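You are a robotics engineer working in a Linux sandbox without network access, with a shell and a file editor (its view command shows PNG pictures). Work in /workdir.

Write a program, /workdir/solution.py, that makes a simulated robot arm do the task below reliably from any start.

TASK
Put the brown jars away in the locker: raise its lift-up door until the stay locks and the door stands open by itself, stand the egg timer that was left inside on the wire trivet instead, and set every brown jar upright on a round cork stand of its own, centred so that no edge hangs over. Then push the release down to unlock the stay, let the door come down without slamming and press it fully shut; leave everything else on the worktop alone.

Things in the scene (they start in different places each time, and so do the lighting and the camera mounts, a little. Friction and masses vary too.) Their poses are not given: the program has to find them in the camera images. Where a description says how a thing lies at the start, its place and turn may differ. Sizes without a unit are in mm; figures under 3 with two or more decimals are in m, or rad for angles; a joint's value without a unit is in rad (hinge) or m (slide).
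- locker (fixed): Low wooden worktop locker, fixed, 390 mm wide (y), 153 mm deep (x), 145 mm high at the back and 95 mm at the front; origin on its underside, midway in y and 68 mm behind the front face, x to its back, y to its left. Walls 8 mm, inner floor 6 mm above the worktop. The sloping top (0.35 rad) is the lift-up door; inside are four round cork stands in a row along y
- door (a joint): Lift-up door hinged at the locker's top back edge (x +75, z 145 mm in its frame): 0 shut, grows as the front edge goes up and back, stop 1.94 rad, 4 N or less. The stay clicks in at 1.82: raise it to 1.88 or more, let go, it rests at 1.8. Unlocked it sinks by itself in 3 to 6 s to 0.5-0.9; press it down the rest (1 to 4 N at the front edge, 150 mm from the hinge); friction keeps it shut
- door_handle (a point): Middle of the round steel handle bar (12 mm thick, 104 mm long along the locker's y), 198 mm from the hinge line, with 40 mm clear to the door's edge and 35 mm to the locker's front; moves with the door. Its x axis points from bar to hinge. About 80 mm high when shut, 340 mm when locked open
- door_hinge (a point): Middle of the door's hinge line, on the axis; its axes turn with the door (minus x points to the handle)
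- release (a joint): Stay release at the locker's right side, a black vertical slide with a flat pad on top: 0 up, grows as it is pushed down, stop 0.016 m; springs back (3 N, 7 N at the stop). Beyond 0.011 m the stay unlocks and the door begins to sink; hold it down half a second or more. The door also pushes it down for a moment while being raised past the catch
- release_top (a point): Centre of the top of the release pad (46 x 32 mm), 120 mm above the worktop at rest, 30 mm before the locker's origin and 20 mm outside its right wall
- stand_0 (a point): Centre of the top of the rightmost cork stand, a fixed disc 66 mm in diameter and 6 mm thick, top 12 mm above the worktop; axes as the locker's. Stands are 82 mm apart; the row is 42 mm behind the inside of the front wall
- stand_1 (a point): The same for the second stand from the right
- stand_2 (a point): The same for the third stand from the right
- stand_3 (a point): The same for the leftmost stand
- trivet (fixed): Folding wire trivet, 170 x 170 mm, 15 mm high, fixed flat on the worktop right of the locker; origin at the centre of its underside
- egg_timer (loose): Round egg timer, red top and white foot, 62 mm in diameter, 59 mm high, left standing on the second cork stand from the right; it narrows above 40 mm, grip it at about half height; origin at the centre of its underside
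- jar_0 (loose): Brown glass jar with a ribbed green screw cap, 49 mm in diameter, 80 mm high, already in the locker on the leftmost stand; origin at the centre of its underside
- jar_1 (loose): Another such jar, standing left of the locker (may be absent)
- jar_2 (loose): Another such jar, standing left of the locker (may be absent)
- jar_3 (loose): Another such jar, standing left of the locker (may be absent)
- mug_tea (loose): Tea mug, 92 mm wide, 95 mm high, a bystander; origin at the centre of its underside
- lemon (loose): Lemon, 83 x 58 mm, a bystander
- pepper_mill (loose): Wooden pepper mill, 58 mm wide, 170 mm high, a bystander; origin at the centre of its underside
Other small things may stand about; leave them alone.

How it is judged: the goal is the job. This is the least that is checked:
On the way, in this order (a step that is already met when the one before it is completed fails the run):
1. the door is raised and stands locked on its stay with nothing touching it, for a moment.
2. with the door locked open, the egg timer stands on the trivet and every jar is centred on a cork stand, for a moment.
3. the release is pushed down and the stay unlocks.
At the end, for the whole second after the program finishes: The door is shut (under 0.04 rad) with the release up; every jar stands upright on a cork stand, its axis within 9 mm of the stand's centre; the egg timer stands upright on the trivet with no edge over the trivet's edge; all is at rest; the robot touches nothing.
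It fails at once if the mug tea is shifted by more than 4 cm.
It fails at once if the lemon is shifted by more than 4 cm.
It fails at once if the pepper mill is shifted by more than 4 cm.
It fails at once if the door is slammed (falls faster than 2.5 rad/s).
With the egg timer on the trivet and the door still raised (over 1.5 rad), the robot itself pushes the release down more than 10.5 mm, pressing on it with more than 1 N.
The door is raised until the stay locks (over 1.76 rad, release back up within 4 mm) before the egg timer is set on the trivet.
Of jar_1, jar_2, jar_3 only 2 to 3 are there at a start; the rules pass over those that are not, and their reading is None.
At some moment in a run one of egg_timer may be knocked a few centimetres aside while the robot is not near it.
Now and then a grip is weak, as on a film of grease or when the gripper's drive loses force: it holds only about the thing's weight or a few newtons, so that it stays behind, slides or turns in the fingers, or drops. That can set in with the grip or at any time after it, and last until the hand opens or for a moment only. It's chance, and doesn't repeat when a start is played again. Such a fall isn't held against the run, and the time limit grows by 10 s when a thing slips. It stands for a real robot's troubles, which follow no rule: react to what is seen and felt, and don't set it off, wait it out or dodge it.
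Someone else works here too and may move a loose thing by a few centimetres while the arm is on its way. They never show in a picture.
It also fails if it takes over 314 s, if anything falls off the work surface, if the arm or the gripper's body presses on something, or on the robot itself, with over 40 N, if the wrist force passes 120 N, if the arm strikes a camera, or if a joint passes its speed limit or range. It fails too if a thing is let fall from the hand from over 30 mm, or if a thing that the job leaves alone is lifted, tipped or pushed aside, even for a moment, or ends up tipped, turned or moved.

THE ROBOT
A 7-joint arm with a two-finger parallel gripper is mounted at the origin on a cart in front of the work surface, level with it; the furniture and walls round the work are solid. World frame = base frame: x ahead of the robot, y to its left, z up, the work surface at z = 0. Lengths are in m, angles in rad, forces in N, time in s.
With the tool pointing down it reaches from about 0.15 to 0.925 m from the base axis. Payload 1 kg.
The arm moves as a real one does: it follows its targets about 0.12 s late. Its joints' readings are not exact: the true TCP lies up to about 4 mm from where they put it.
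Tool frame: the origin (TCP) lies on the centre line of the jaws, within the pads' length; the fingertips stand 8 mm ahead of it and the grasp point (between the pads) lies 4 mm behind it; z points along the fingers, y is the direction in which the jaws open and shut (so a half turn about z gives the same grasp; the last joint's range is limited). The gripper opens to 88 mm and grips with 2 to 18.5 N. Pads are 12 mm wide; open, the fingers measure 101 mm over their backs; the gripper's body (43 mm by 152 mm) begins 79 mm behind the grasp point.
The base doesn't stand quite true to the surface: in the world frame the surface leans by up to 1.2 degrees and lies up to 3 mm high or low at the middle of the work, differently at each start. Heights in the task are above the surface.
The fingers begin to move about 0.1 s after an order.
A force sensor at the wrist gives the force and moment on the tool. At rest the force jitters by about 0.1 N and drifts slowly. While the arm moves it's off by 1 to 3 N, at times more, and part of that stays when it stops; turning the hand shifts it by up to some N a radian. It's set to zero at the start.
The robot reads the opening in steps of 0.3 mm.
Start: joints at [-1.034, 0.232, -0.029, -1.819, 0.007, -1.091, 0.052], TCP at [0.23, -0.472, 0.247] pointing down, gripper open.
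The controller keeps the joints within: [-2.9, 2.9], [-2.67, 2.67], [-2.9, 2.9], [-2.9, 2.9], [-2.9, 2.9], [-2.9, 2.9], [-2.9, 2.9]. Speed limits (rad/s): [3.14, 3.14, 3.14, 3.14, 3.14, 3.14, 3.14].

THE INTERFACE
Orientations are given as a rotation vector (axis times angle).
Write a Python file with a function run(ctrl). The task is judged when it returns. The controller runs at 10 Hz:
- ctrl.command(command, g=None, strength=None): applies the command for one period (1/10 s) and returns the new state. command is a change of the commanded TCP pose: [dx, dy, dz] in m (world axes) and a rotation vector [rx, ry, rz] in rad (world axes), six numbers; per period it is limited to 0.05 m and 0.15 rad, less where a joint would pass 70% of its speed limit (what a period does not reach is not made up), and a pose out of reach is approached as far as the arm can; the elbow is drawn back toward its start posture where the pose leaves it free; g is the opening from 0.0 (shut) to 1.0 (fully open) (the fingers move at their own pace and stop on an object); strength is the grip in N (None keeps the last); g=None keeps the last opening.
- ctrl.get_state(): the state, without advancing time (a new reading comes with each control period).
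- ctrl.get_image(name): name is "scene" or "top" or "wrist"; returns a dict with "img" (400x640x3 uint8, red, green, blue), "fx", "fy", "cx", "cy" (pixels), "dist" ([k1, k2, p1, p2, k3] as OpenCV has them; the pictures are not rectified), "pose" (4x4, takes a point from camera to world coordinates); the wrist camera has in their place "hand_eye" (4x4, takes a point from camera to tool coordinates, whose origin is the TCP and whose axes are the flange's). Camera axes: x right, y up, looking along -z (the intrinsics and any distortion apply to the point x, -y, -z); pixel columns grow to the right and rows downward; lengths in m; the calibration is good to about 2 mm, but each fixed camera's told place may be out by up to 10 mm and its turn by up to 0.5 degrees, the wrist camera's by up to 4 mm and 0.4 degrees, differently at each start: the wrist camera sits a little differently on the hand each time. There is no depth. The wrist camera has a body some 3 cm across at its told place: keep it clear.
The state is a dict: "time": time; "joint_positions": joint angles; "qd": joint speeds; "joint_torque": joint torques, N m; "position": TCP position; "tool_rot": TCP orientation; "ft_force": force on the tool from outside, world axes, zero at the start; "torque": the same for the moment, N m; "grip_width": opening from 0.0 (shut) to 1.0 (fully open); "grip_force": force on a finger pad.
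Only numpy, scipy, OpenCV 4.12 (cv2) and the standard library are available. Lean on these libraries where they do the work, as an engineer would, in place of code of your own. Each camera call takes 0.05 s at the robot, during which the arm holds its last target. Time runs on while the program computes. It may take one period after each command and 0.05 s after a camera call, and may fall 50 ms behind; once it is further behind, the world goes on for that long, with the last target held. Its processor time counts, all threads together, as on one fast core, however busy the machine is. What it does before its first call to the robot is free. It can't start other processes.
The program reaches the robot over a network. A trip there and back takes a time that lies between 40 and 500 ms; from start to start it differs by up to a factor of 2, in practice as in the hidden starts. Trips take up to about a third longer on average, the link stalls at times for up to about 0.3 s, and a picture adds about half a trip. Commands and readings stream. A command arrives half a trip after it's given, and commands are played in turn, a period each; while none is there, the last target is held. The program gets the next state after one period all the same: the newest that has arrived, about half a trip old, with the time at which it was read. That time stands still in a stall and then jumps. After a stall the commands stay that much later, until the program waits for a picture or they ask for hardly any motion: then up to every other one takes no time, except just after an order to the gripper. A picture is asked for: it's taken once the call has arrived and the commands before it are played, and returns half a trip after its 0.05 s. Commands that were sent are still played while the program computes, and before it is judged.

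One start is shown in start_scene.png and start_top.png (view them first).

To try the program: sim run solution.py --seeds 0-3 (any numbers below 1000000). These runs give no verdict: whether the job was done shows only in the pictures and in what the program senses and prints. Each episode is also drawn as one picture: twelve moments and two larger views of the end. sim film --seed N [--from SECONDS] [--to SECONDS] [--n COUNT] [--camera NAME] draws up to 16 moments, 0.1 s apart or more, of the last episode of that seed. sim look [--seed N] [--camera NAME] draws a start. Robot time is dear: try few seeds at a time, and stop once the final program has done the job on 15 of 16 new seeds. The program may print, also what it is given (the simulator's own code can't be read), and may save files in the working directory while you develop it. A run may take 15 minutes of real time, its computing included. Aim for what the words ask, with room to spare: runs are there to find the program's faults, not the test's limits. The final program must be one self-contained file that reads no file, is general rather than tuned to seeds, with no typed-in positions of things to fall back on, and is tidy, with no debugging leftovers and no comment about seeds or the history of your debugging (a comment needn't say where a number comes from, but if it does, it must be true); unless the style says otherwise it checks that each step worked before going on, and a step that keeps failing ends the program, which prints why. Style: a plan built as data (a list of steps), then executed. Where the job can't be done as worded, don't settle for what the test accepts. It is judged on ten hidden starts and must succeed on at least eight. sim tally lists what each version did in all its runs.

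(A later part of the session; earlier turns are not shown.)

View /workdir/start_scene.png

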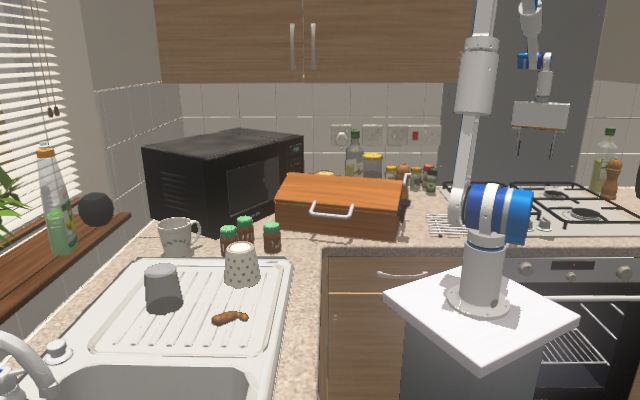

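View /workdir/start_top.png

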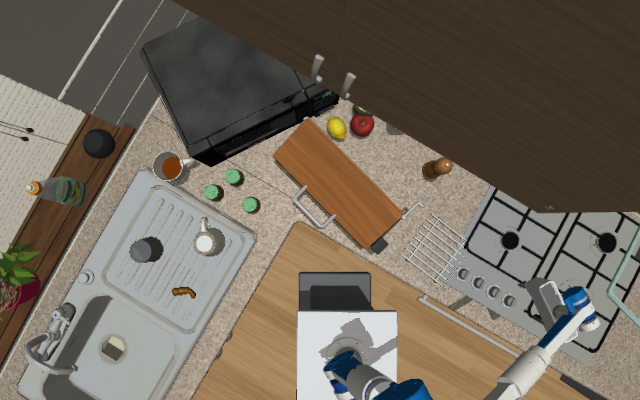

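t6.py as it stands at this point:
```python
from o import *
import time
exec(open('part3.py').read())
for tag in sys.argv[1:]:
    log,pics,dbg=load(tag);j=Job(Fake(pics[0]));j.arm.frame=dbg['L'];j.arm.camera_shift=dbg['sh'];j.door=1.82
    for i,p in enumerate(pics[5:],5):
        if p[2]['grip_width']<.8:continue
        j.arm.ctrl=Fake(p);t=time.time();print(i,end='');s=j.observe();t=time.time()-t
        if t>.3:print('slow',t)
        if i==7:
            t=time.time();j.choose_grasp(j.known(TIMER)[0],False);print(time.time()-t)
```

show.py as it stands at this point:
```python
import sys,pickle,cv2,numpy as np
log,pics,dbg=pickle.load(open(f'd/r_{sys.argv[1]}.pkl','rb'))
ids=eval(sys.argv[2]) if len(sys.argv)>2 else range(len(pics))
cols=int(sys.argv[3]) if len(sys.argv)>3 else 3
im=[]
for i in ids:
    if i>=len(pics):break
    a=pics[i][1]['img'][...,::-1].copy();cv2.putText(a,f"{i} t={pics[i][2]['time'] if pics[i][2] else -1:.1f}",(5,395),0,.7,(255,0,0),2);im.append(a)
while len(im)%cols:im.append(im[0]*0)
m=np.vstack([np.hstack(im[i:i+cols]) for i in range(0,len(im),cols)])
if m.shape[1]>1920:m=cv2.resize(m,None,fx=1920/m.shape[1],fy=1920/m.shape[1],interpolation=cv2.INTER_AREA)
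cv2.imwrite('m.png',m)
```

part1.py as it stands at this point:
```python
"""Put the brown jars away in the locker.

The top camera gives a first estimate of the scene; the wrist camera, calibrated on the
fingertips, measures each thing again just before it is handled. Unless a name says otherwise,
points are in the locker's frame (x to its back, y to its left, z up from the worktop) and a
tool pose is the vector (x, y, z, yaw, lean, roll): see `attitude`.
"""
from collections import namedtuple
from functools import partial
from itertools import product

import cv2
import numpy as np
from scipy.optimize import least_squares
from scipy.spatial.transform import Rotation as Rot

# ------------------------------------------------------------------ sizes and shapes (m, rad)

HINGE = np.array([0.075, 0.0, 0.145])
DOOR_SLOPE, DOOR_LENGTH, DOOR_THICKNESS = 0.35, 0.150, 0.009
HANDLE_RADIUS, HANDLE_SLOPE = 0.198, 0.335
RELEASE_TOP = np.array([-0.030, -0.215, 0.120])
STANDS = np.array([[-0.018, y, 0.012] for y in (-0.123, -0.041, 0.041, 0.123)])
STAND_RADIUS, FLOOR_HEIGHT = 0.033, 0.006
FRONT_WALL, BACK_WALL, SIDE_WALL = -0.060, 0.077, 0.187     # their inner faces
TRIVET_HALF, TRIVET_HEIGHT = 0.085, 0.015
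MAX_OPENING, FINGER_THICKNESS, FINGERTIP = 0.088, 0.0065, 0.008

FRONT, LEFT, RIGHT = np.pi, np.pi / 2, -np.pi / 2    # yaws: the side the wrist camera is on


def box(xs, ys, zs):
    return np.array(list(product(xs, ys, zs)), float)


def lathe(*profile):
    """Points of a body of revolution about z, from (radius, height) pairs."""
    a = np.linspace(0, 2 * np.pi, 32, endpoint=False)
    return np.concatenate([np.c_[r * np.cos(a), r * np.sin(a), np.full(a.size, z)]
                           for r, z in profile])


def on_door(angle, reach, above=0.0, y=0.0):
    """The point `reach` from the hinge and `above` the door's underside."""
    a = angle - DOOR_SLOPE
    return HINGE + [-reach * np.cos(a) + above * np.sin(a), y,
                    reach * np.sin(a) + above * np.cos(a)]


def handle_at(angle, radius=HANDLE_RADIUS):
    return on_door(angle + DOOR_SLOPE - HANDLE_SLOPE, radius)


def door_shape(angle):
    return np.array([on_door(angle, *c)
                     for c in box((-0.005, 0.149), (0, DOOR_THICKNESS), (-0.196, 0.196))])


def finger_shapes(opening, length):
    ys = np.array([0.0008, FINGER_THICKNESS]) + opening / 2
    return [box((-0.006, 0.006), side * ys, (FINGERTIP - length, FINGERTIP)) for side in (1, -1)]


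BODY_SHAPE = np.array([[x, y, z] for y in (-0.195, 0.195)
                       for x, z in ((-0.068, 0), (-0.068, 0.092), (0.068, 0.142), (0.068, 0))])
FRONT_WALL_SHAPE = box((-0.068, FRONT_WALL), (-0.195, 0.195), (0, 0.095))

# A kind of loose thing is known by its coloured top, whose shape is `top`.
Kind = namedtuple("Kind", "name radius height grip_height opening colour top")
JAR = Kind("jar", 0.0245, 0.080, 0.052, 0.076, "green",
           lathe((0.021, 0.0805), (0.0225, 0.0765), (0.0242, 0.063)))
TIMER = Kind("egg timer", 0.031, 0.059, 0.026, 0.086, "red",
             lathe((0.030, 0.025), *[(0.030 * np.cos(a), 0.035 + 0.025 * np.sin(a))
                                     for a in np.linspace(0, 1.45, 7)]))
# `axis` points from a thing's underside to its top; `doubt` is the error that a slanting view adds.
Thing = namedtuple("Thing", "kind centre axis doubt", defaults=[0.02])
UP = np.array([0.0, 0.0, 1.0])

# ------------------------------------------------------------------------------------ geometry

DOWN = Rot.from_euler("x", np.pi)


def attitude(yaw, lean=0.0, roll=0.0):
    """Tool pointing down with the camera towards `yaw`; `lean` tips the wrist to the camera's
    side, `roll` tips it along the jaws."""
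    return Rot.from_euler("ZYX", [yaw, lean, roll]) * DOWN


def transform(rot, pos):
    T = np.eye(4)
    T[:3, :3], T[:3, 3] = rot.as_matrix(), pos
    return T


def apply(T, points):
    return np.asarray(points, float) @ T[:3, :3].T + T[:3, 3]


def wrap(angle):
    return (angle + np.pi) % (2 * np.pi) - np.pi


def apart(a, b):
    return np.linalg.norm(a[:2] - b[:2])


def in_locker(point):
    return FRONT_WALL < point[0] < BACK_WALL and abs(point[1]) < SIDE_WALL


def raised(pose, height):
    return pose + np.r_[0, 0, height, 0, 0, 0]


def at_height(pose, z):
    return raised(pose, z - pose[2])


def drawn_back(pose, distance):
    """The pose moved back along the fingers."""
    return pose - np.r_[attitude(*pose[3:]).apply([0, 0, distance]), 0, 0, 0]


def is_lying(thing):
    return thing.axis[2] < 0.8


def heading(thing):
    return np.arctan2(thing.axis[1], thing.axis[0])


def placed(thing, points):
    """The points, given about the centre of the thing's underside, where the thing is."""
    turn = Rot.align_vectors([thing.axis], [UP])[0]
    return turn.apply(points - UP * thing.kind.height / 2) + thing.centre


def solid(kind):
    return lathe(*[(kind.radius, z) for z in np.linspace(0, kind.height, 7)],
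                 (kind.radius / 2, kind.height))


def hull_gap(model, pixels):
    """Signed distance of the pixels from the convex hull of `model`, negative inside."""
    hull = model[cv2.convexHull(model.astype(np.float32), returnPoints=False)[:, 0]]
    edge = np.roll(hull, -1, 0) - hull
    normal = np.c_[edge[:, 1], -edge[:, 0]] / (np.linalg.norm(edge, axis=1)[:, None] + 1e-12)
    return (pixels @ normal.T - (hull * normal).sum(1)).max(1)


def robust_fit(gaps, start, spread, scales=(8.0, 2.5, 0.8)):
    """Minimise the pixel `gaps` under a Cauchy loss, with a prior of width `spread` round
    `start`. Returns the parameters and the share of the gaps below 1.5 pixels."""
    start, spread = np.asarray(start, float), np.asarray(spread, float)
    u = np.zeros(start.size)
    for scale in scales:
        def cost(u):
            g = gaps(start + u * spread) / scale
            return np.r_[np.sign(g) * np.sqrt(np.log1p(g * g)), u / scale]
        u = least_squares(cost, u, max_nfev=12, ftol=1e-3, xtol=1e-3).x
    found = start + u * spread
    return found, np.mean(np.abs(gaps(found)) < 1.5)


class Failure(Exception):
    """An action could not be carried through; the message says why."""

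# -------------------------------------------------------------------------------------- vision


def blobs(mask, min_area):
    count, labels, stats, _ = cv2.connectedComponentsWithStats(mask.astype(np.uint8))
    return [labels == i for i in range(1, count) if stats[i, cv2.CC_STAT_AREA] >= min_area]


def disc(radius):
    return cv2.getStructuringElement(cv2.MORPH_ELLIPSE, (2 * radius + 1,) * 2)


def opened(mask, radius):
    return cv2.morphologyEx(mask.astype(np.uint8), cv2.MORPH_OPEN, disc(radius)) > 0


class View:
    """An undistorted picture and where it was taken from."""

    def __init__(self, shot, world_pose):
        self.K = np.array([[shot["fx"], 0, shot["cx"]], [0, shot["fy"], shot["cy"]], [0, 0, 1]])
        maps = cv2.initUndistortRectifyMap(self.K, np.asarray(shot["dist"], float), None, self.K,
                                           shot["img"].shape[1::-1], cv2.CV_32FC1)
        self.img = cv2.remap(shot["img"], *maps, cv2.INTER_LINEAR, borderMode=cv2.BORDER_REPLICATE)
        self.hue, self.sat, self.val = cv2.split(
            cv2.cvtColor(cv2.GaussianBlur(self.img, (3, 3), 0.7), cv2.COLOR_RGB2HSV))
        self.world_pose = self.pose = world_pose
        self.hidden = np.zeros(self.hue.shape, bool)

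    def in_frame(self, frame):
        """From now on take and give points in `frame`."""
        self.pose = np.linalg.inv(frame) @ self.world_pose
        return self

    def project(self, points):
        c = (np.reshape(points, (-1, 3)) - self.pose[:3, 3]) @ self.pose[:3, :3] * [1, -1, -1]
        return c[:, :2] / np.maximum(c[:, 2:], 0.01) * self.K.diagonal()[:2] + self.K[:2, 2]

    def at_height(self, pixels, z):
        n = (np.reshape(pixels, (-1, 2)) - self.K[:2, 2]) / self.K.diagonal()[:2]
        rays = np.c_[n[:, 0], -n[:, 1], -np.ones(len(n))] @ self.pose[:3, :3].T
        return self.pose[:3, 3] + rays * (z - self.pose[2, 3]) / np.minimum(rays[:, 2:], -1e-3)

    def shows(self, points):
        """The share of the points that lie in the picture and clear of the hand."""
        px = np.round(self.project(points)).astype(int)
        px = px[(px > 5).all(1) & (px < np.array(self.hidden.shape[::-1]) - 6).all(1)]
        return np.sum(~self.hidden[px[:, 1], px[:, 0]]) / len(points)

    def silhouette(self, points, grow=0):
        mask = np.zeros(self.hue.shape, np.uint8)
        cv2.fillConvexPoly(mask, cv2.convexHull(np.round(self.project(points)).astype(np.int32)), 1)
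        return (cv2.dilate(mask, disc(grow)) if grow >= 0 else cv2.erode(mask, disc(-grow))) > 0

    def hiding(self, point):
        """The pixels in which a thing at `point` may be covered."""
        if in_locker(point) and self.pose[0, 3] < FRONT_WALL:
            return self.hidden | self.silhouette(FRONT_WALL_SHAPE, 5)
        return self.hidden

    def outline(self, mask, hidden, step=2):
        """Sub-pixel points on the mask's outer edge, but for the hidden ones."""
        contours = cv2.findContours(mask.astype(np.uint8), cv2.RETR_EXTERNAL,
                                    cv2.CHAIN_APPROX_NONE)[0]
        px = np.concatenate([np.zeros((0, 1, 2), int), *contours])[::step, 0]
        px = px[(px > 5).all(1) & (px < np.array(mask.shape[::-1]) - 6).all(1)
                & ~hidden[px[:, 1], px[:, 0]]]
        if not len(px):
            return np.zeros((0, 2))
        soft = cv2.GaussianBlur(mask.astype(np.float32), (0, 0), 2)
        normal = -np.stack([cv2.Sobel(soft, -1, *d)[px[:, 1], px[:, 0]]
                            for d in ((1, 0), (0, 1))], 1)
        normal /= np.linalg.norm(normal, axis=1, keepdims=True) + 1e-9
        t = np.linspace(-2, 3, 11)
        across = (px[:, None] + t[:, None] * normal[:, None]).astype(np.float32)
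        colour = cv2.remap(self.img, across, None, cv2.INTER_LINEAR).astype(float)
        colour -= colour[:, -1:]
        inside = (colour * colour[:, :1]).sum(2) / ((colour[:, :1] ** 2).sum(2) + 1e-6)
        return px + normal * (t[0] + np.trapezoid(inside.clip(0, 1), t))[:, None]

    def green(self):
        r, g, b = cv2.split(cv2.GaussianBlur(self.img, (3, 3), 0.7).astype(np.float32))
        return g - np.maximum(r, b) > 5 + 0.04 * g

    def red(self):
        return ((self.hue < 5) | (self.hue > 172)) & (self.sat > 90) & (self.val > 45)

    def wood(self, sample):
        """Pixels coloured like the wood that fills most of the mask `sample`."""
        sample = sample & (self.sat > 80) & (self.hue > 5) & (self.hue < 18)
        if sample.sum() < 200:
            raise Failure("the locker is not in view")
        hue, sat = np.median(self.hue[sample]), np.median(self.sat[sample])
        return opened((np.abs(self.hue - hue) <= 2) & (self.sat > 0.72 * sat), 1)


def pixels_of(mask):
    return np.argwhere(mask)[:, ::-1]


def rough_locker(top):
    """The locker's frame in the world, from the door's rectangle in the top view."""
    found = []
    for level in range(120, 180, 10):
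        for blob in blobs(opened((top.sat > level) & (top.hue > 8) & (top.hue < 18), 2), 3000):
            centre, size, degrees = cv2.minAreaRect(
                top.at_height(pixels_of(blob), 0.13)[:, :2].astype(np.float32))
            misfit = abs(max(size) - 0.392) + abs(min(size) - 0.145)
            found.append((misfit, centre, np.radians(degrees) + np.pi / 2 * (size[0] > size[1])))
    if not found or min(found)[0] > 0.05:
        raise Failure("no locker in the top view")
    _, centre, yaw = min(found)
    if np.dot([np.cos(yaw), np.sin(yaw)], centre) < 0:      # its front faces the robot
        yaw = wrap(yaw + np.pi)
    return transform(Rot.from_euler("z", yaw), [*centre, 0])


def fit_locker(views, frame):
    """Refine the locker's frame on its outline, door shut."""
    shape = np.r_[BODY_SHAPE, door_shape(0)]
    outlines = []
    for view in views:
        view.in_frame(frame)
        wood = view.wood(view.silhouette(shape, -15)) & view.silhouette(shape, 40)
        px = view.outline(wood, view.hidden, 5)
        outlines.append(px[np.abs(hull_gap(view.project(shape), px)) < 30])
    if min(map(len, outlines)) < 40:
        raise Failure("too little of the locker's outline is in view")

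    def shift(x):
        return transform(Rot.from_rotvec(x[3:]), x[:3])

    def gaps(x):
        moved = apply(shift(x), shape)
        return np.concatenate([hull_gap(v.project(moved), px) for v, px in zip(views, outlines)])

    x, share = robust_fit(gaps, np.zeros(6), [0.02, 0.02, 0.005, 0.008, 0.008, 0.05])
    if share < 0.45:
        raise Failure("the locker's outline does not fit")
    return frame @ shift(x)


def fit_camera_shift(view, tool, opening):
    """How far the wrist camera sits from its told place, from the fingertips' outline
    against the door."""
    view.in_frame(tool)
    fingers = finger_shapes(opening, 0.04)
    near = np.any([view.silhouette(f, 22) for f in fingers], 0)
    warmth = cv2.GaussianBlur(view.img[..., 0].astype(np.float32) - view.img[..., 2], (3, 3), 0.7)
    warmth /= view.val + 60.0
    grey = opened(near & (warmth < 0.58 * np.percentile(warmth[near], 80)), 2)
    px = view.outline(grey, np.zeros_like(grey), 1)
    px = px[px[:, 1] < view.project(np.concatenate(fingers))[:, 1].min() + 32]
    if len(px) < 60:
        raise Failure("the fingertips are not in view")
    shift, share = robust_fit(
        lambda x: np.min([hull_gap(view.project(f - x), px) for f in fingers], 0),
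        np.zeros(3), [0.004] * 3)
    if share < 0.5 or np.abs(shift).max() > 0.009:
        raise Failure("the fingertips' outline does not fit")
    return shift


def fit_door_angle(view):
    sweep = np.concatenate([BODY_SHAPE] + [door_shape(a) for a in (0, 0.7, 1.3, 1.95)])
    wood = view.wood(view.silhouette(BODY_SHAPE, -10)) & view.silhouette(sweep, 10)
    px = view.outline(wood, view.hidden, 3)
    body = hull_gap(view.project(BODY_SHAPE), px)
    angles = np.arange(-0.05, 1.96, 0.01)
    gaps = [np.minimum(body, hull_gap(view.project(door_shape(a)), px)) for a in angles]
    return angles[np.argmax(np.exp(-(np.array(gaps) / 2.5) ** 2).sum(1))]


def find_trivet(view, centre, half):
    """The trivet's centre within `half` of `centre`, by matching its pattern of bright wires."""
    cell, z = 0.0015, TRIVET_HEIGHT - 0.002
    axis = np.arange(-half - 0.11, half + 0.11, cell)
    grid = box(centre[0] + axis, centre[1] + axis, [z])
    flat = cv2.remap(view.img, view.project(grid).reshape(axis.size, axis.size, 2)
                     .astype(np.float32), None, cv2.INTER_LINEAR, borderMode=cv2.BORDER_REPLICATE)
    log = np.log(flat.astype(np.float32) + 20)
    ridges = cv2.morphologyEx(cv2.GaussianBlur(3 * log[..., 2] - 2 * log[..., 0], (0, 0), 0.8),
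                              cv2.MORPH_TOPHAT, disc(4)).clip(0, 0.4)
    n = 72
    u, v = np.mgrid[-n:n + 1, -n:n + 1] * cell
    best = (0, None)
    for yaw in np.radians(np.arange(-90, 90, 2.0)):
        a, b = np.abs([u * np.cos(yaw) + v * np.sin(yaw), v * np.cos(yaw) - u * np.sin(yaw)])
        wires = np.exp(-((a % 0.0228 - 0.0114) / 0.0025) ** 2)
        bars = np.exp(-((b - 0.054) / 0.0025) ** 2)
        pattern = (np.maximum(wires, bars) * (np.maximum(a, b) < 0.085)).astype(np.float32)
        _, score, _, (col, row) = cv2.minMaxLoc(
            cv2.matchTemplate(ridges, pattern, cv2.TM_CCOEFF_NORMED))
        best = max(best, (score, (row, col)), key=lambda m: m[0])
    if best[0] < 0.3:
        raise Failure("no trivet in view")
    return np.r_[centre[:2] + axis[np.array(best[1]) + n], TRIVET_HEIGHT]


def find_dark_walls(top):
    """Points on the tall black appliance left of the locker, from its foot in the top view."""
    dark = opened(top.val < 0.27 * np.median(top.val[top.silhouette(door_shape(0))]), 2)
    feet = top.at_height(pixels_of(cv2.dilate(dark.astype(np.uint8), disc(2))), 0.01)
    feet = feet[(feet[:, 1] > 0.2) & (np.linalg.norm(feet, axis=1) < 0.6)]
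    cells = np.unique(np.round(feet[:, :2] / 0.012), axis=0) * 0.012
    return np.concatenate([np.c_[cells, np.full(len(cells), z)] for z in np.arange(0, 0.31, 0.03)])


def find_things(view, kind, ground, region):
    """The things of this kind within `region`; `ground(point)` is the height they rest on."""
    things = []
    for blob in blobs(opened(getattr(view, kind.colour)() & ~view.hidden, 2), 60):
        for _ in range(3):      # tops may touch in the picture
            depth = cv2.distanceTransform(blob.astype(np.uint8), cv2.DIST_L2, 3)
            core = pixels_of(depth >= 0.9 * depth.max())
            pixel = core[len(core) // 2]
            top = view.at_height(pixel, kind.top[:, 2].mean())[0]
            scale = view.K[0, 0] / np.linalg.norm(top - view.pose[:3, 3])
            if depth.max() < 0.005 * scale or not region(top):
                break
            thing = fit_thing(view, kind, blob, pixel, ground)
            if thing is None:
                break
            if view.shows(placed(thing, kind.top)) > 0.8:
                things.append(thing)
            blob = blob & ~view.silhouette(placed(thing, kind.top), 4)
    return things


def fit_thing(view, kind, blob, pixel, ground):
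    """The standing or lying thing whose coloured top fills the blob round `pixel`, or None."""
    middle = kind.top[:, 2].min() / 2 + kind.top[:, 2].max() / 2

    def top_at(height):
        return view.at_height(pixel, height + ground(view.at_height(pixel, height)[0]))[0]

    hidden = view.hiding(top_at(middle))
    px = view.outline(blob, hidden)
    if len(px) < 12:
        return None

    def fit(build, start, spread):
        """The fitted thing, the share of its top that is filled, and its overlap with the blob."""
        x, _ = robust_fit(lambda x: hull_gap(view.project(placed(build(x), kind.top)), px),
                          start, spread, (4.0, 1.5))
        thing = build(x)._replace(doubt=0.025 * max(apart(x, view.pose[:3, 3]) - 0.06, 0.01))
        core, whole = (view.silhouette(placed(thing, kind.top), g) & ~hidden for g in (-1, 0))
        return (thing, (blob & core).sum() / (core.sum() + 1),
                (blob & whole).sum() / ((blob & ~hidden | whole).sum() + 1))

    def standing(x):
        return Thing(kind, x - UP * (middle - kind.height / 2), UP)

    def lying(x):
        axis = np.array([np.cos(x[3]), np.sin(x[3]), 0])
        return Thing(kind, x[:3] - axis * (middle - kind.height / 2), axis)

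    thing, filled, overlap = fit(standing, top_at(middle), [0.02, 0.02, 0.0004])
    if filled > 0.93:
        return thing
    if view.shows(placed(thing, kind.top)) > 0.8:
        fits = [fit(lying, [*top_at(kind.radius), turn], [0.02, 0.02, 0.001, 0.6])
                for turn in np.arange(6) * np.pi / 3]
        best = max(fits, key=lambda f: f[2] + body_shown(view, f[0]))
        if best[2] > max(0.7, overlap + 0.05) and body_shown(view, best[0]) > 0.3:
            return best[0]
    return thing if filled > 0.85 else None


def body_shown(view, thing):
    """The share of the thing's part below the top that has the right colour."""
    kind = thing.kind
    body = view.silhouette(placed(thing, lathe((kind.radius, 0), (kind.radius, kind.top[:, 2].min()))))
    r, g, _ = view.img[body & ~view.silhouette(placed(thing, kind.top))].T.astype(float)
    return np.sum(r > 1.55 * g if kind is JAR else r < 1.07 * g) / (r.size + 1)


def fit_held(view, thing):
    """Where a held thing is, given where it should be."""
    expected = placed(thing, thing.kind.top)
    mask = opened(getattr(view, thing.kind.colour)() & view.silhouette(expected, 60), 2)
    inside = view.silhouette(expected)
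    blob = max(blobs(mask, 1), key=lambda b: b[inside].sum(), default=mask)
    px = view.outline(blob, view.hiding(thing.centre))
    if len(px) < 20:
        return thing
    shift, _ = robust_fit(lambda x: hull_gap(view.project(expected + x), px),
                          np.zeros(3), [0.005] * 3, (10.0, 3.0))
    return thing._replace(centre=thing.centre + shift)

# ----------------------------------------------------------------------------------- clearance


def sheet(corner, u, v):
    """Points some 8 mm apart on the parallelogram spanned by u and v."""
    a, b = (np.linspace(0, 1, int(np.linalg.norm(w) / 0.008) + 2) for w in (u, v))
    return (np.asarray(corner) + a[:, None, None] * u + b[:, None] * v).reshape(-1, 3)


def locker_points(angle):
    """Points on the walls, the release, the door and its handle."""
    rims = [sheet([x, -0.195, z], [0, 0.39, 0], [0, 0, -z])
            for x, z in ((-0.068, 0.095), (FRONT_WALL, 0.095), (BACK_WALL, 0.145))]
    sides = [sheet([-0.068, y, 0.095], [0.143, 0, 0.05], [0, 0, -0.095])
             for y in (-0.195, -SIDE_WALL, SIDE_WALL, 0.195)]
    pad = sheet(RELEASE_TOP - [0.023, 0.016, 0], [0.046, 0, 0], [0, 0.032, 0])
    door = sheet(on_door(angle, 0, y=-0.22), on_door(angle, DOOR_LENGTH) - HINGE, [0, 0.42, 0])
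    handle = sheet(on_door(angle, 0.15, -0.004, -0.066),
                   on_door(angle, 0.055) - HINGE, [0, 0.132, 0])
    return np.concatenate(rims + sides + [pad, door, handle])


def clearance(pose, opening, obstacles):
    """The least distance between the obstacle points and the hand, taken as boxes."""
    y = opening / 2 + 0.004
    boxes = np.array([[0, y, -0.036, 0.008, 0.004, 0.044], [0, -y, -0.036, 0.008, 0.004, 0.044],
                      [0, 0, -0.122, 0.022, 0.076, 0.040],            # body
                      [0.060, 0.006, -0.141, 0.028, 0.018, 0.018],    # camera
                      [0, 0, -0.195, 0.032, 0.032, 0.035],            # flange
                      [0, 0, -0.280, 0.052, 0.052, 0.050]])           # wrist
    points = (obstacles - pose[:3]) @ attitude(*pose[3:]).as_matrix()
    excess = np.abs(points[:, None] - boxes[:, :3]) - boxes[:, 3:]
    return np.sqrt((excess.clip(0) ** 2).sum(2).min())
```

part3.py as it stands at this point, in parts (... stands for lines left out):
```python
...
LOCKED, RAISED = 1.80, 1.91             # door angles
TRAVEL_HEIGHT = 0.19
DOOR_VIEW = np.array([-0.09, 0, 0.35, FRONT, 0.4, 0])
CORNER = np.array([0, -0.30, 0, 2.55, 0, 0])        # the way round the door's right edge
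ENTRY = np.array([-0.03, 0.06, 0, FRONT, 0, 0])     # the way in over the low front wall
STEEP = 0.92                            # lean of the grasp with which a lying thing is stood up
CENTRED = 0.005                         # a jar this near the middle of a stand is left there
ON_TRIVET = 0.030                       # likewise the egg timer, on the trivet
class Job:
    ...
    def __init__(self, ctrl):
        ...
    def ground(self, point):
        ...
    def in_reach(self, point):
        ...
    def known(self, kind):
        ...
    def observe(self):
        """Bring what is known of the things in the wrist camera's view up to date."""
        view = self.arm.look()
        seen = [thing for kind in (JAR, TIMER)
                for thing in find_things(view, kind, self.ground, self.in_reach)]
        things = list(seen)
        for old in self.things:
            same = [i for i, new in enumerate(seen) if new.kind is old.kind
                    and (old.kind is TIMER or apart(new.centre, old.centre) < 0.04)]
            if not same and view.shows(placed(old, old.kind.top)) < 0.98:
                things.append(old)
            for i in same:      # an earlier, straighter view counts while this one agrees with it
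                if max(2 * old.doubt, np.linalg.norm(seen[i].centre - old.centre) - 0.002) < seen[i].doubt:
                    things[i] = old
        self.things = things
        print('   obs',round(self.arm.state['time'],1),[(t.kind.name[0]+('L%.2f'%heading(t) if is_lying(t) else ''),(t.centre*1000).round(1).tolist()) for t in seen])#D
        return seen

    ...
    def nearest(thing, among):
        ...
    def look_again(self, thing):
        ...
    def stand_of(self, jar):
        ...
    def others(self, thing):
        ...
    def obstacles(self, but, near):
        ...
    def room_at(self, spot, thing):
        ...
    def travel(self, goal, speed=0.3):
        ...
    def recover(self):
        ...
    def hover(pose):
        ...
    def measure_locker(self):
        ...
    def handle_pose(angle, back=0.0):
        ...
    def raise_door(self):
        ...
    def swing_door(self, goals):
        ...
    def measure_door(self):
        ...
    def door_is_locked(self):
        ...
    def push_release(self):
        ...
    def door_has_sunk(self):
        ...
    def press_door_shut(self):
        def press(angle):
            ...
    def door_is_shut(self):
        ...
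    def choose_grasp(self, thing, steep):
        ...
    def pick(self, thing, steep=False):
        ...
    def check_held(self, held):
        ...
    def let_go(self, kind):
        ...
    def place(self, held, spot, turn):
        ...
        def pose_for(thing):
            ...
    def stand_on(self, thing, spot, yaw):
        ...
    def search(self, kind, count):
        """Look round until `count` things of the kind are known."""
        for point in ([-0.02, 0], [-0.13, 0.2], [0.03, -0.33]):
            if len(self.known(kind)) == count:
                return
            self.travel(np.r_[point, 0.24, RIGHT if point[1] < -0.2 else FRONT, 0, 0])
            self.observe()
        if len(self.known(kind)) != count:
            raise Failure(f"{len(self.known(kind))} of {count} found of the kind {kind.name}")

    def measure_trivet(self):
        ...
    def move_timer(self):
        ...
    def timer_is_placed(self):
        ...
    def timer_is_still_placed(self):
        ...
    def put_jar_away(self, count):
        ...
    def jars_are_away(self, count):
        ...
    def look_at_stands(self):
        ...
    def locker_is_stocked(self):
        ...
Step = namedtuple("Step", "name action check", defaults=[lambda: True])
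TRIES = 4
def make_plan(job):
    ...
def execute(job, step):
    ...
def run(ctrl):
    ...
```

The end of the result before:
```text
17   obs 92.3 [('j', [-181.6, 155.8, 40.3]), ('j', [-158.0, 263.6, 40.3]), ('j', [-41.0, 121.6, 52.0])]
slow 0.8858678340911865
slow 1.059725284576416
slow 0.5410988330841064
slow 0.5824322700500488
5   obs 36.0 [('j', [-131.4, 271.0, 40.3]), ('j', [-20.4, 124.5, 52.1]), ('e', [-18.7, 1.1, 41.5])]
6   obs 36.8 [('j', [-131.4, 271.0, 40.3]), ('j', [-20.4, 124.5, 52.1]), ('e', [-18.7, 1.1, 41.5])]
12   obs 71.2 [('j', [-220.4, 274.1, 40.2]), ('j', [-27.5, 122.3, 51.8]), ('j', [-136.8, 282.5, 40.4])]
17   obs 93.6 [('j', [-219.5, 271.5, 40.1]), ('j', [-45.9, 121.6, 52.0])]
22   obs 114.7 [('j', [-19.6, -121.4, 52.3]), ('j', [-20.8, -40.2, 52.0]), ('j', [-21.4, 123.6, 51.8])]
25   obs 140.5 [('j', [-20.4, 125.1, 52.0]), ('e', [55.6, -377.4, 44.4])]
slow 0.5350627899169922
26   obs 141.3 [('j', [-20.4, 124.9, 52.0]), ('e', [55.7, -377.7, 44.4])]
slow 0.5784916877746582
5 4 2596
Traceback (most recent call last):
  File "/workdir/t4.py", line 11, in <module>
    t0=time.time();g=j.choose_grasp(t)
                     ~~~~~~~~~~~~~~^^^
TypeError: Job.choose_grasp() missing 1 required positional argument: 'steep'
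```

```bash
cd /workdir; python - <<'E'
s=open('part1.py').read()
s=s.replace("""        px = np.concatenate([np.zeros((0, 1, 2), int), *contours])[::step, 0]
""","""        px = np.concatenate([np.zeros((0, 1, 2), int), *contours])[::step, 0]
        hidden = cv2.dilate(hidden.astype(np.uint8), disc(2)) > 0
""")
open('part1.py','w').write(s)
E
python t6.py 249812 510625 328423 332221 | cut -c1-200 | grep -e L -e slow -e "'j', \[-[2-9][0-9]\.[0-9], 1"
cat part1.py part2.py part3.py x3.py rec.py > dev.py; sim run dev.py --seeds 5
```

```text
slow 0.8423361778259277
slow 1.1325373649597168
slow 0.4790017604827881
slow 0.4802255630493164
5   obs 36.0 [('j', [-131.4, 271.0, 40.3]), ('j', [-20.4, 124.6, 52.1]), ('e', [-18.7, 1.1, 41.5])]
6   obs 36.8 [('j', [-131.4, 271.0, 40.3]), ('j', [-20.4, 124.6, 52.1]), ('e', [-18.7, 1.0, 41.5])]
12   obs 71.2 [('j', [-220.4, 274.1, 40.2]), ('j', [-27.5, 122.2, 51.8]), ('j', [-136.8, 282.5, 40.4])]
22   obs 114.7 [('j', [-19.6, -121.4, 52.3]), ('j', [-20.8, -40.2, 52.0]), ('j', [-21.4, 123.6, 51.8])]
25   obs 140.5 [('j', [-20.3, 125.1, 52.0]), ('e', [55.6, -377.4, 44.4])]
slow 0.42803406715393066
26   obs 141.3 [('j', [-20.4, 124.9, 52.0]), ('e', [55.7, -377.7, 44.4])]
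slow 0.48479795455932617
seed 5: ran (144.78 s, 2.08 s of it while the program computed)
  peaks (forces smoothed over 0.04 s; joint_speed as a share of its limit): {'wrist_N': 9.66, 'joint_speed': 0.7}; upsets: ['egg_timer knocked at 22.8 s']
  printed:
      3.2 s  done: measure the trivet
       shift [-0.0022  0.0001  0.0004] L [ 0.5219  0.0693 -0.0019] [ 0.0192  0.0003 -0.6307] trivet [ 0.0755 -0.3615  0.015 ]
     14.4 s  done: measure the locker
       give [0.0021 0.0018 0.0002] 9.81853648242672 [-0.0087  4.6066 -1.2073]
       door 1.8300000000000003
       door 1.8300000000000003
     36.9 s  done: raise the door until it locks
       grasp [-0.018  -0.041   0.038   3.1416  0.      0.    ] 0.018428793606666043
       obs 39.2 [('j', [-15.3, 122.7, 52.2]), ('e', [48.4, -1.8, 35.2])]
       grasp [ 0.0484 -0.0018  0.0317  3.1416  0.25    0.    ] 0.019110881823297995
       obs 42.4 [('e', [46.8, -1.4, 35.7])]
       held [ 0.1966 -0.2702 -0.4827] 0.0599 [ 0.6078 -0.4512 -1.3763] 18.0
       held [ 0.1154 -0.155  -0.3477] 0.0599 [ 0.6896 -0.3136 -1.1802] 18.0
       placed True [ 0.2384 -0.1508  2.8668] [-1.3675 -0.4951  8.5024]
       obs 63.5 [('e', [76.3, -359.5, 44.7])]
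     63.5 s  done: stand the egg timer on the trivet
       grasp [-0.1968  0.1191  0.052   3.1416  0.      0.    ] 0.05273953275681154
       obs 72.2 [('j', [-191.4, 114.0, 40.3])]
       grasp [-0.1914  0.114   0.0523  3.1416  0.      0.    ] 0.05482323433403285
       obs 74.1 [('j', [-191.0, 114.2, 40.3])]
       held [-0.2553 -0.2094  0.4103] 0.0469 [ 0.9404 -0.5889 -1.3663] 18.0
       obs 92.3 [('jL1.62', [-19.0, 42.9, 35.7]), ('j', [-16.1, 122.5, 52.1])]
     92.3 s  done: topple
       obs 93.8 [('j', [-144.4, 231.6, 40.6]), ('jL1.67', [-19.9, 40.1, 37.5]), ('j', [-17.9, 122.2, 52.2])]
       obs 95.9 [('j', [-14.8, 122.0, 52.2]), ('e', [70.7, -362.9, 44.6])]
       grasp [-0.1444  0.2316  0.0526  3.4034  0.      0.    ] 0.025279476690947808
       obs 98.7 [('j', [-146.8, 228.9, 39.9]), ('j', [-54.6, 89.5, 46.0])]
       grasp [-0.1468  0.2289  0.0519  3.1416  0.      0.    ] 0.019713895328768334
       obs 100.5 [('j', [-146.9, 228.3, 39.9])]
       held [-0.7388 -0.0383  1.0066] 0.0469 [ 0.8968 -0.4222 -0.8937] 18.0
       held [-0.619   0.0837  0.4623] 0.0469 [ 0.8546 -0.6245 -0.9666] 18.0
       placed True [0.5366 0.2109 0.299 ] [-0.2999 -0.8628  7.6686]
       obs 118.2 [('j', [-17.4, -122.7, 52.1]), ('j', [-13.9, 122.0, 52.4]), ('e', [72.1, -363.2, 44.7])]
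    118.2 s  done: get 2 jars on stands
       obs 120.5 [('jL1.58', [-20.8, 41.8, 36.1]), ('j', [-21.0, -123.3, 52.1]), ('j', [-16.7, 122.3, 52.0])]
       obs 122.1 [('jL1.67', [-20.0, 39.7, 37.5]), ('j', [-22.8, -122.7, 52.3]), ('j', [-17.9, 121.8, 52.1])]
       obs 124.0 [('j', [-18.6, -123.1, 52.2]), ('j', [-14.7, 121.9, 52.2]), ('e', [70.7, -363.6, 44.6])]
    124.0 s  not done: get 3 jars on stands: no stand is free
       obs 126.9 [('jL1.59', [-20.2, 41.6, 36.1]), ('j', [-21.1, -123.5, 52.1]), ('j', [-16.5, 122.0, 52.0])]
       obs 128.6 [('jL1.67', [-19.9, 39.5, 37.5]), ('j', [-22.6, -122.9, 52.2]), ('j', [-17.8, 121.5, 52.2])]
       obs 130.3 [('j', [-18.5, -123.2, 52.2]), ('j', [-14.6, 121.8, 52.3]), ('e', [70.7, -363.6, 44.7])]
    130.3 s  not done: get 3 jars on stands: no stand is free
       obs 133.3 [('jL1.58', [-20.3, 41.6, 36.1]), ('j', [-21.0, -123.6, 52.1]), ('j', [-16.5, 122.0, 52.0])]
       obs 135.4 [('jL1.66', [-20.1, 39.8, 37.4]), ('j', [-22.8, -122.6, 52.2]), ('j', [-18.0, 122.0, 52.1])]
       obs 137.2 [('j', [-18.5, -123.2, 52.2]), ('j', [-14.6, 121.8, 52.3]), ('e', [70.7, -363.6, 44.6])]
    137.2 s  not done: get 3 jars on stands: no stand is free
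       obs 140.0 [('jL1.59', [-20.4, 42.0, 36.1]), ('j', [-21.0, -123.4, 52.1]), ('j', [-16.6, 122.5, 52.0])]
       obs 141.5 [('jL1.67', [-19.9, 39.5, 37.5]), ('j', [-22.7, -122.9, 52.2]), ('j', [-17.8, 121.4, 52.2])]
       obs 143.3 [('j', [-18.5, -123.2, 52.2]), ('j', [-14.6, 121.8, 52.3]), ('e', [70.7, -363.6, 44.7])]
    143.3 s  not done: get 3 jars on stands: no stand is free
    Stopped: could not get 3 jars on stands in 4 tries: no stand is free
    tag 249812
seed 5 drawn, picture: /workdir/pics/film_11_5.png
1 run
```

```bash
cd /workdir; python show.py 249812 "[15,16,17,18,22,23]"
```

View /workdir/m.png

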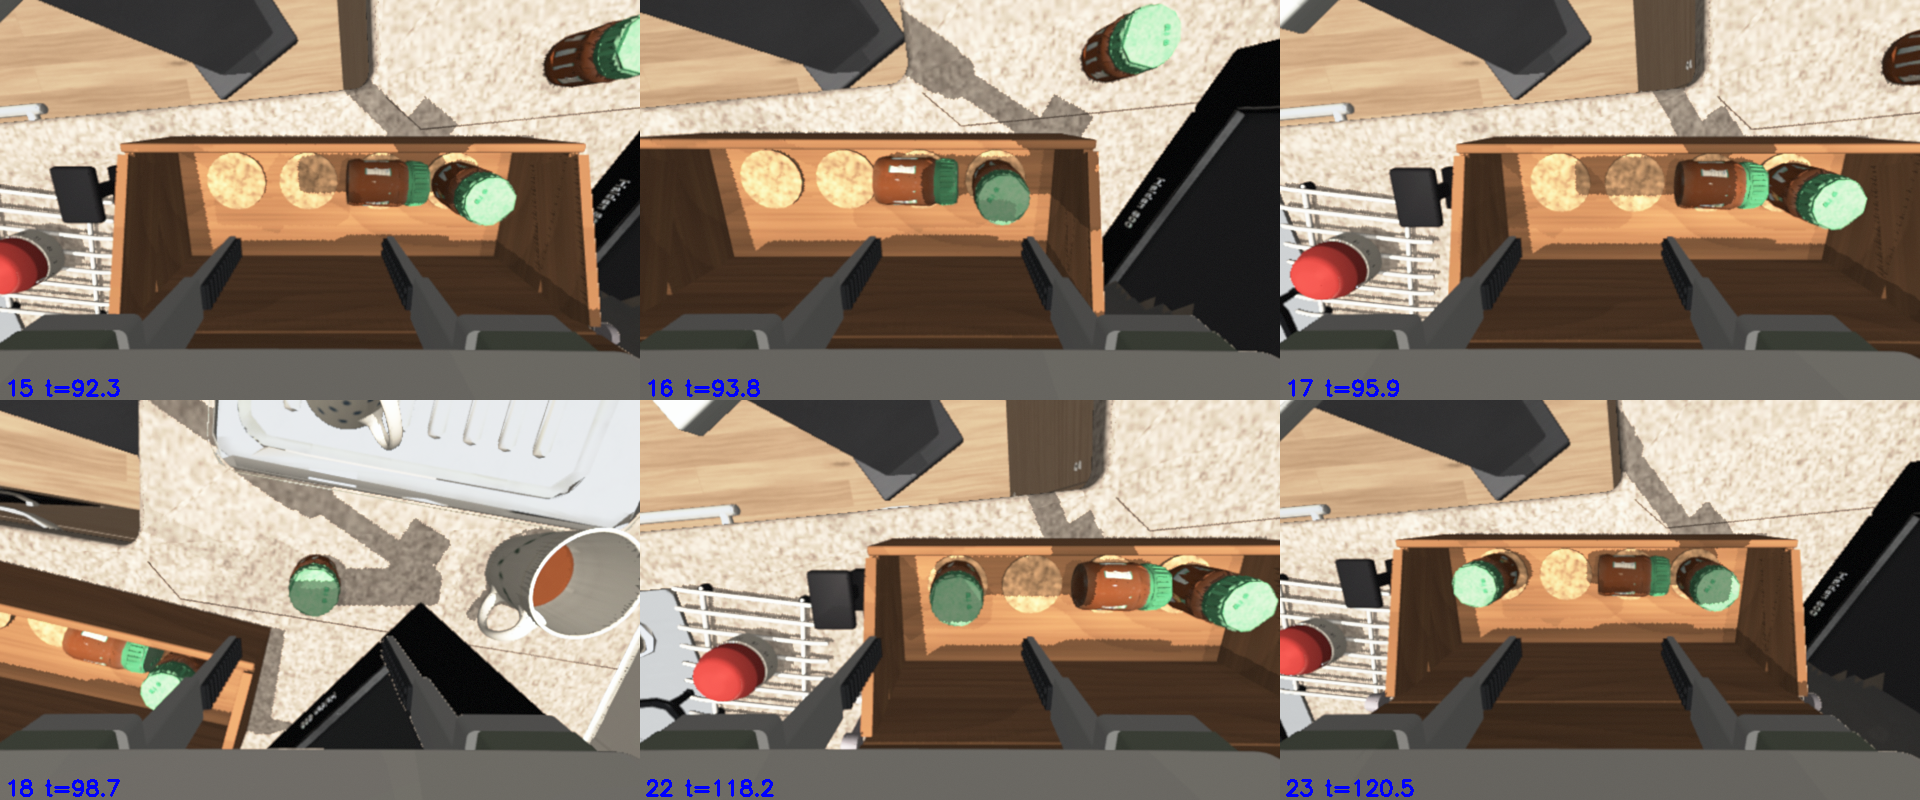

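```bash
cd /workdir; python - <<'E'
s=open('part1.py').read()
s=s.replace('''        core, whole = (view.silhouette(placed(thing, kind.top), g) & ~hidden for g in (-1, 0))
''','''        covered = hidden
        if thing.axis @ (view.pose[:3, 3] - x[:3]) < 0:     # seen from its underside
            covered = hidden | view.silhouette(placed(thing, lower_part(kind))) & ~blob
        core, whole = (view.silhouette(placed(thing, kind.top), g) & ~covered for g in (-1, 0))
''')
s=s.replace("view.silhouette(placed(thing, lathe((kind.radius, 0), (kind.radius, kind.top[:, 2].min()))))","view.silhouette(placed(thing, lower_part(kind)))")
s=s.replace('''def hull_gap(''','''def lower_part(kind):
    return lathe((kind.radius, 0), (kind.radius, kind.top[:, 2].min()))


def hull_gap(''')
s=s.replace('''def fit_held(''','''def is_gone(view, thing):
    """Whether the view shows the place of the thing's top, and little of its colour there."""
    top = placed(thing, thing.kind.top)
    colour = getattr(view, thing.kind.colour)()
    return view.shows(top) > 0.98 and colour[view.silhouette(top)].mean() < 0.35


def fit_held(''')
s=s.replace("if best[2] > max(0.7, overlap + 0.05)","if best[2] > max(0.65, overlap + 0.05)")
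open('part1.py','w').write(s)
s=open('part3.py').read()
s=s.replace('''        view = self.arm.look()
        seen = [thing for kind in (JAR, TIMER)
                for thing in find_things(view, kind, self.ground, self.in_reach)]''','''        view, hand = self.arm.look(), self.arm.position()

        def in_sight(point):
            return self.in_reach(point) and not (in_locker(point) and apart(point, hand) > 0.15)

        seen = [thing for kind in (JAR, TIMER)
                for thing in find_things(view, kind, self.ground, in_sight)]''')
s=s.replace("if not same and view.shows(placed(old, old.kind.top)) < 0.98:","if not same and not (in_sight(old.centre) and is_gone(view, old)):")
s=s.replace("([-0.02, 0], [-0.13, 0.2], [0.03, -0.33])","([-0.02, -0.09], [-0.02, 0.09], [-0.14, 0.14], [-0.14, 0.26], [0.03, -0.31])").replace("np.r_[point, 0.24, RIGHT","np.r_[point, 0.22, RIGHT")
open('part3.py','w').write(s)
E
python t6.py 249812 | cut -c1-200; cat part1.py part2.py part3.py x3.py rec.py > dev.py; sim run dev.py --seeds 5 | tail -n +18
```

```text
5   obs 36.2 [('j', [-143.8, 232.9, 40.3]), ('j', [-17.4, 122.7, 52.0]), ('e', [46.3, -1.7, 35.4])]
6   obs 36.9 [('j', [-143.4, 232.8, 40.3]), ('j', [-17.2, 122.6, 52.0]), ('e', [46.5, -1.9, 35.4])]
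7   obs 39.2 [('e', [48.4, -1.8, 35.2])]
   grasp [ 0.0484 -0.0018  0.0317  3.1416  0.25    0.    ] 0.019110881823297995
0.12933707237243652
8   obs 42.4 [('e', [46.8, -1.4, 35.7])]
11   obs 63.5 [('e', [76.3, -359.5, 44.7])]
12   obs 72.2 [('j', [-191.4, 114.0, 40.3])]
13   obs 74.1 [('j', [-191.0, 114.2, 40.3])]
15   obs 92.3 [('jL1.62', [-19.0, 42.9, 35.7])]
16   obs 93.8 [('j', [-144.4, 231.6, 40.6]), ('jL1.67', [-19.9, 40.1, 37.5]), ('j', [-17.9, 122.2, 52.2])]
slow 0.30585813522338867
17   obs 95.9 [('jL1.54', [-19.8, 41.7, 36.3]), ('e', [70.7, -362.9, 44.6])]
slow 0.36633896827697754
18   obs 98.7 [('j', [-146.8, 228.9, 39.9])]
19   obs 100.5 [('j', [-146.9, 228.3, 39.9])]
22   obs 118.2 [('j', [-17.4, -122.7, 52.1]), ('e', [72.1, -363.2, 44.7])]
23   obs 120.5 [('jL1.58', [-20.8, 41.8, 36.1]), ('j', [-21.0, -123.3, 52.1]), ('j', [-16.7, 122.3, 52.0])]
slow 0.33034420013427734
24   obs 122.1 [('jL1.67', [-20.0, 39.7, 37.5]), ('j', [-17.9, 121.8, 52.1])]
slow 0.3033602237701416
25   obs 124.0 [('jL1.79', [-13.1, 43.1, 36.1]), ('j', [-18.6, -123.1, 52.2]), ('e', [70.7, -363.6, 44.6])]
slow 0.4002408981323242
26   obs 126.9 [('jL1.58', [-20.3, 41.6, 36.1]), ('j', [-21.1, -123.5, 52.1]), ('j', [-16.5, 122.0, 52.0])]
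slow 0.31760430335998535
27   obs 128.6 [('jL1.67', [-19.9, 39.5, 37.5]), ('j', [-17.8, 121.5, 52.2])]
28   obs 130.3 [('jL1.82', [-12.1, 43.2, 36.1]), ('j', [-18.5, -123.2, 52.2]), ('e', [70.7, -363.6, 44.7])]
slow 0.3456141948699951
29   obs 133.3 [('jL1.58', [-20.3, 41.6, 36.1]), ('j', [-21.0, -123.6, 52.1]), ('j', [-16.5, 122.0, 52.0])]
30   obs 135.4 [('jL1.66', [-20.1, 39.8, 37.4]), ('j', [-18.0, 122.0, 52.1])]
31   obs 137.2 [('jL1.82', [-12.0, 43.2, 36.1]), ('j', [-18.5, -123.2, 52.2]), ('e', [70.7, -363.6, 44.6])]
slow 0.3079829216003418
32   obs 140.0 [('jL1.58', [-20.4, 42.0, 36.1]), ('j', [-21.0, -123.4, 52.1]), ('j', [-16.6, 122.5, 52.0])]
slow 0.30153942108154297
33   obs 141.5 [('jL1.67', [-19.9, 39.5, 37.5]), ('j', [-17.8, 121.4, 52.2])]
34   obs 143.3 [('jL1.37', [-24.3, 42.4, 36.0]), ('j', [-18.5, -123.2, 52.2]), ('e', [70.7, -363.6, 44.7])]
slow 0.39629697799682617
       obs 63.6 [('e', [76.2, -359.6, 44.7])]
     63.6 s  done: stand the egg timer on the trivet
       grasp [-0.1968  0.1191  0.052   3.1416  0.      0.    ] 0.05273953275681156
       obs 72.4 [('j', [-191.4, 113.9, 40.3])]
       grasp [-0.1914  0.1139  0.0523  3.1416  0.      0.    ] 0.05490332555848222
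       obs 74.3 [('j', [-191.1, 114.2, 40.4])]
       held [-0.3367 -0.2199  0.5059] 0.0469 [ 0.8928 -0.5632 -1.3302] 18.0
       obs 92.6 [('jL1.64', [-18.3, 43.8, 35.7])]
     92.6 s  done: topple
       obs 94.1 [('j', [-144.4, 231.7, 40.6]), ('jL1.68', [-20.0, 40.9, 37.6]), ('j', [-17.8, 122.2, 52.2])]
       obs 96.1 [('jL1.55', [-19.4, 42.6, 36.2]), ('e', [70.6, -362.9, 44.6])]
       grasp [-0.1444  0.2317  0.0526  3.4034  0.      0.    ] 0.025218566623824667
       obs 99.0 [('j', [-146.7, 228.6, 39.8])]
       grasp [-0.1467  0.2286  0.0518  3.1416  0.      0.    ] 0.01993319168413352
       obs 100.7 [('j', [-147.0, 228.3, 39.9])]
       held [-0.7147 -0.0565  1.022 ] 0.0469 [ 1.0065 -0.5534 -0.7997] 18.0
       held [-0.6211  0.1096  0.5276] 0.0469 [ 0.878  -0.461  -0.9386] 18.0
       placed True [0.472  0.1808 0.1721] [ 0.1335 -0.7993  6.7575]
       obs 118.0 [('j', [-17.6, -122.7, 52.1]), ('e', [71.9, -363.1, 44.6])]
    118.0 s  done: get 2 jars on stands
       obs 120.0 [('jL1.68', [-19.7, 40.6, 37.4]), ('j', [-17.9, 122.0, 52.1])]
       obs 121.8 [('jL1.78', [-13.2, 43.9, 36.0]), ('j', [-18.9, -123.2, 52.2]), ('e', [70.6, -363.4, 44.6])]
    121.9 s  not done: get 3 jars on stands: there is no room to grasp the jar
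       obs 124.6 [('jL1.67', [-19.8, 40.5, 37.5]), ('j', [-17.7, 121.7, 52.2])]
       obs 126.4 [('jL1.41', [-23.0, 43.0, 36.0]), ('j', [-18.7, -123.3, 52.2]), ('e', [70.5, -363.4, 44.7])]
    126.6 s  not done: get 3 jars on stands: there is no room to grasp the jar
       obs 129.4 [('jL1.69', [-19.4, 40.5, 37.5]), ('j', [-17.6, 121.6, 52.2])]
       obs 131.2 [('jL1.61', [-17.7, 42.3, 36.3]), ('j', [-18.7, -123.2, 52.2]), ('e', [70.5, -363.5, 44.7])]
    131.4 s  not done: get 3 jars on stands: there is no room to grasp the jar
       obs 134.5 [('jL1.68', [-19.7, 40.7, 37.4]), ('j', [-18.0, 122.0, 52.2])]
       obs 136.3 [('jL1.55', [-19.3, 42.2, 36.3]), ('j', [-18.5, -123.2, 52.1]), ('e', [70.6, -363.6, 44.6])]
    136.5 s  not done: get 3 jars on stands: there is no room to grasp the jar
    Stopped: could not get 3 jars on stands in 4 tries: there is no room to grasp the jar
    tag 249812
seed 5 drawn, picture: /workdir/pics/film_12_5.png
1 run
```

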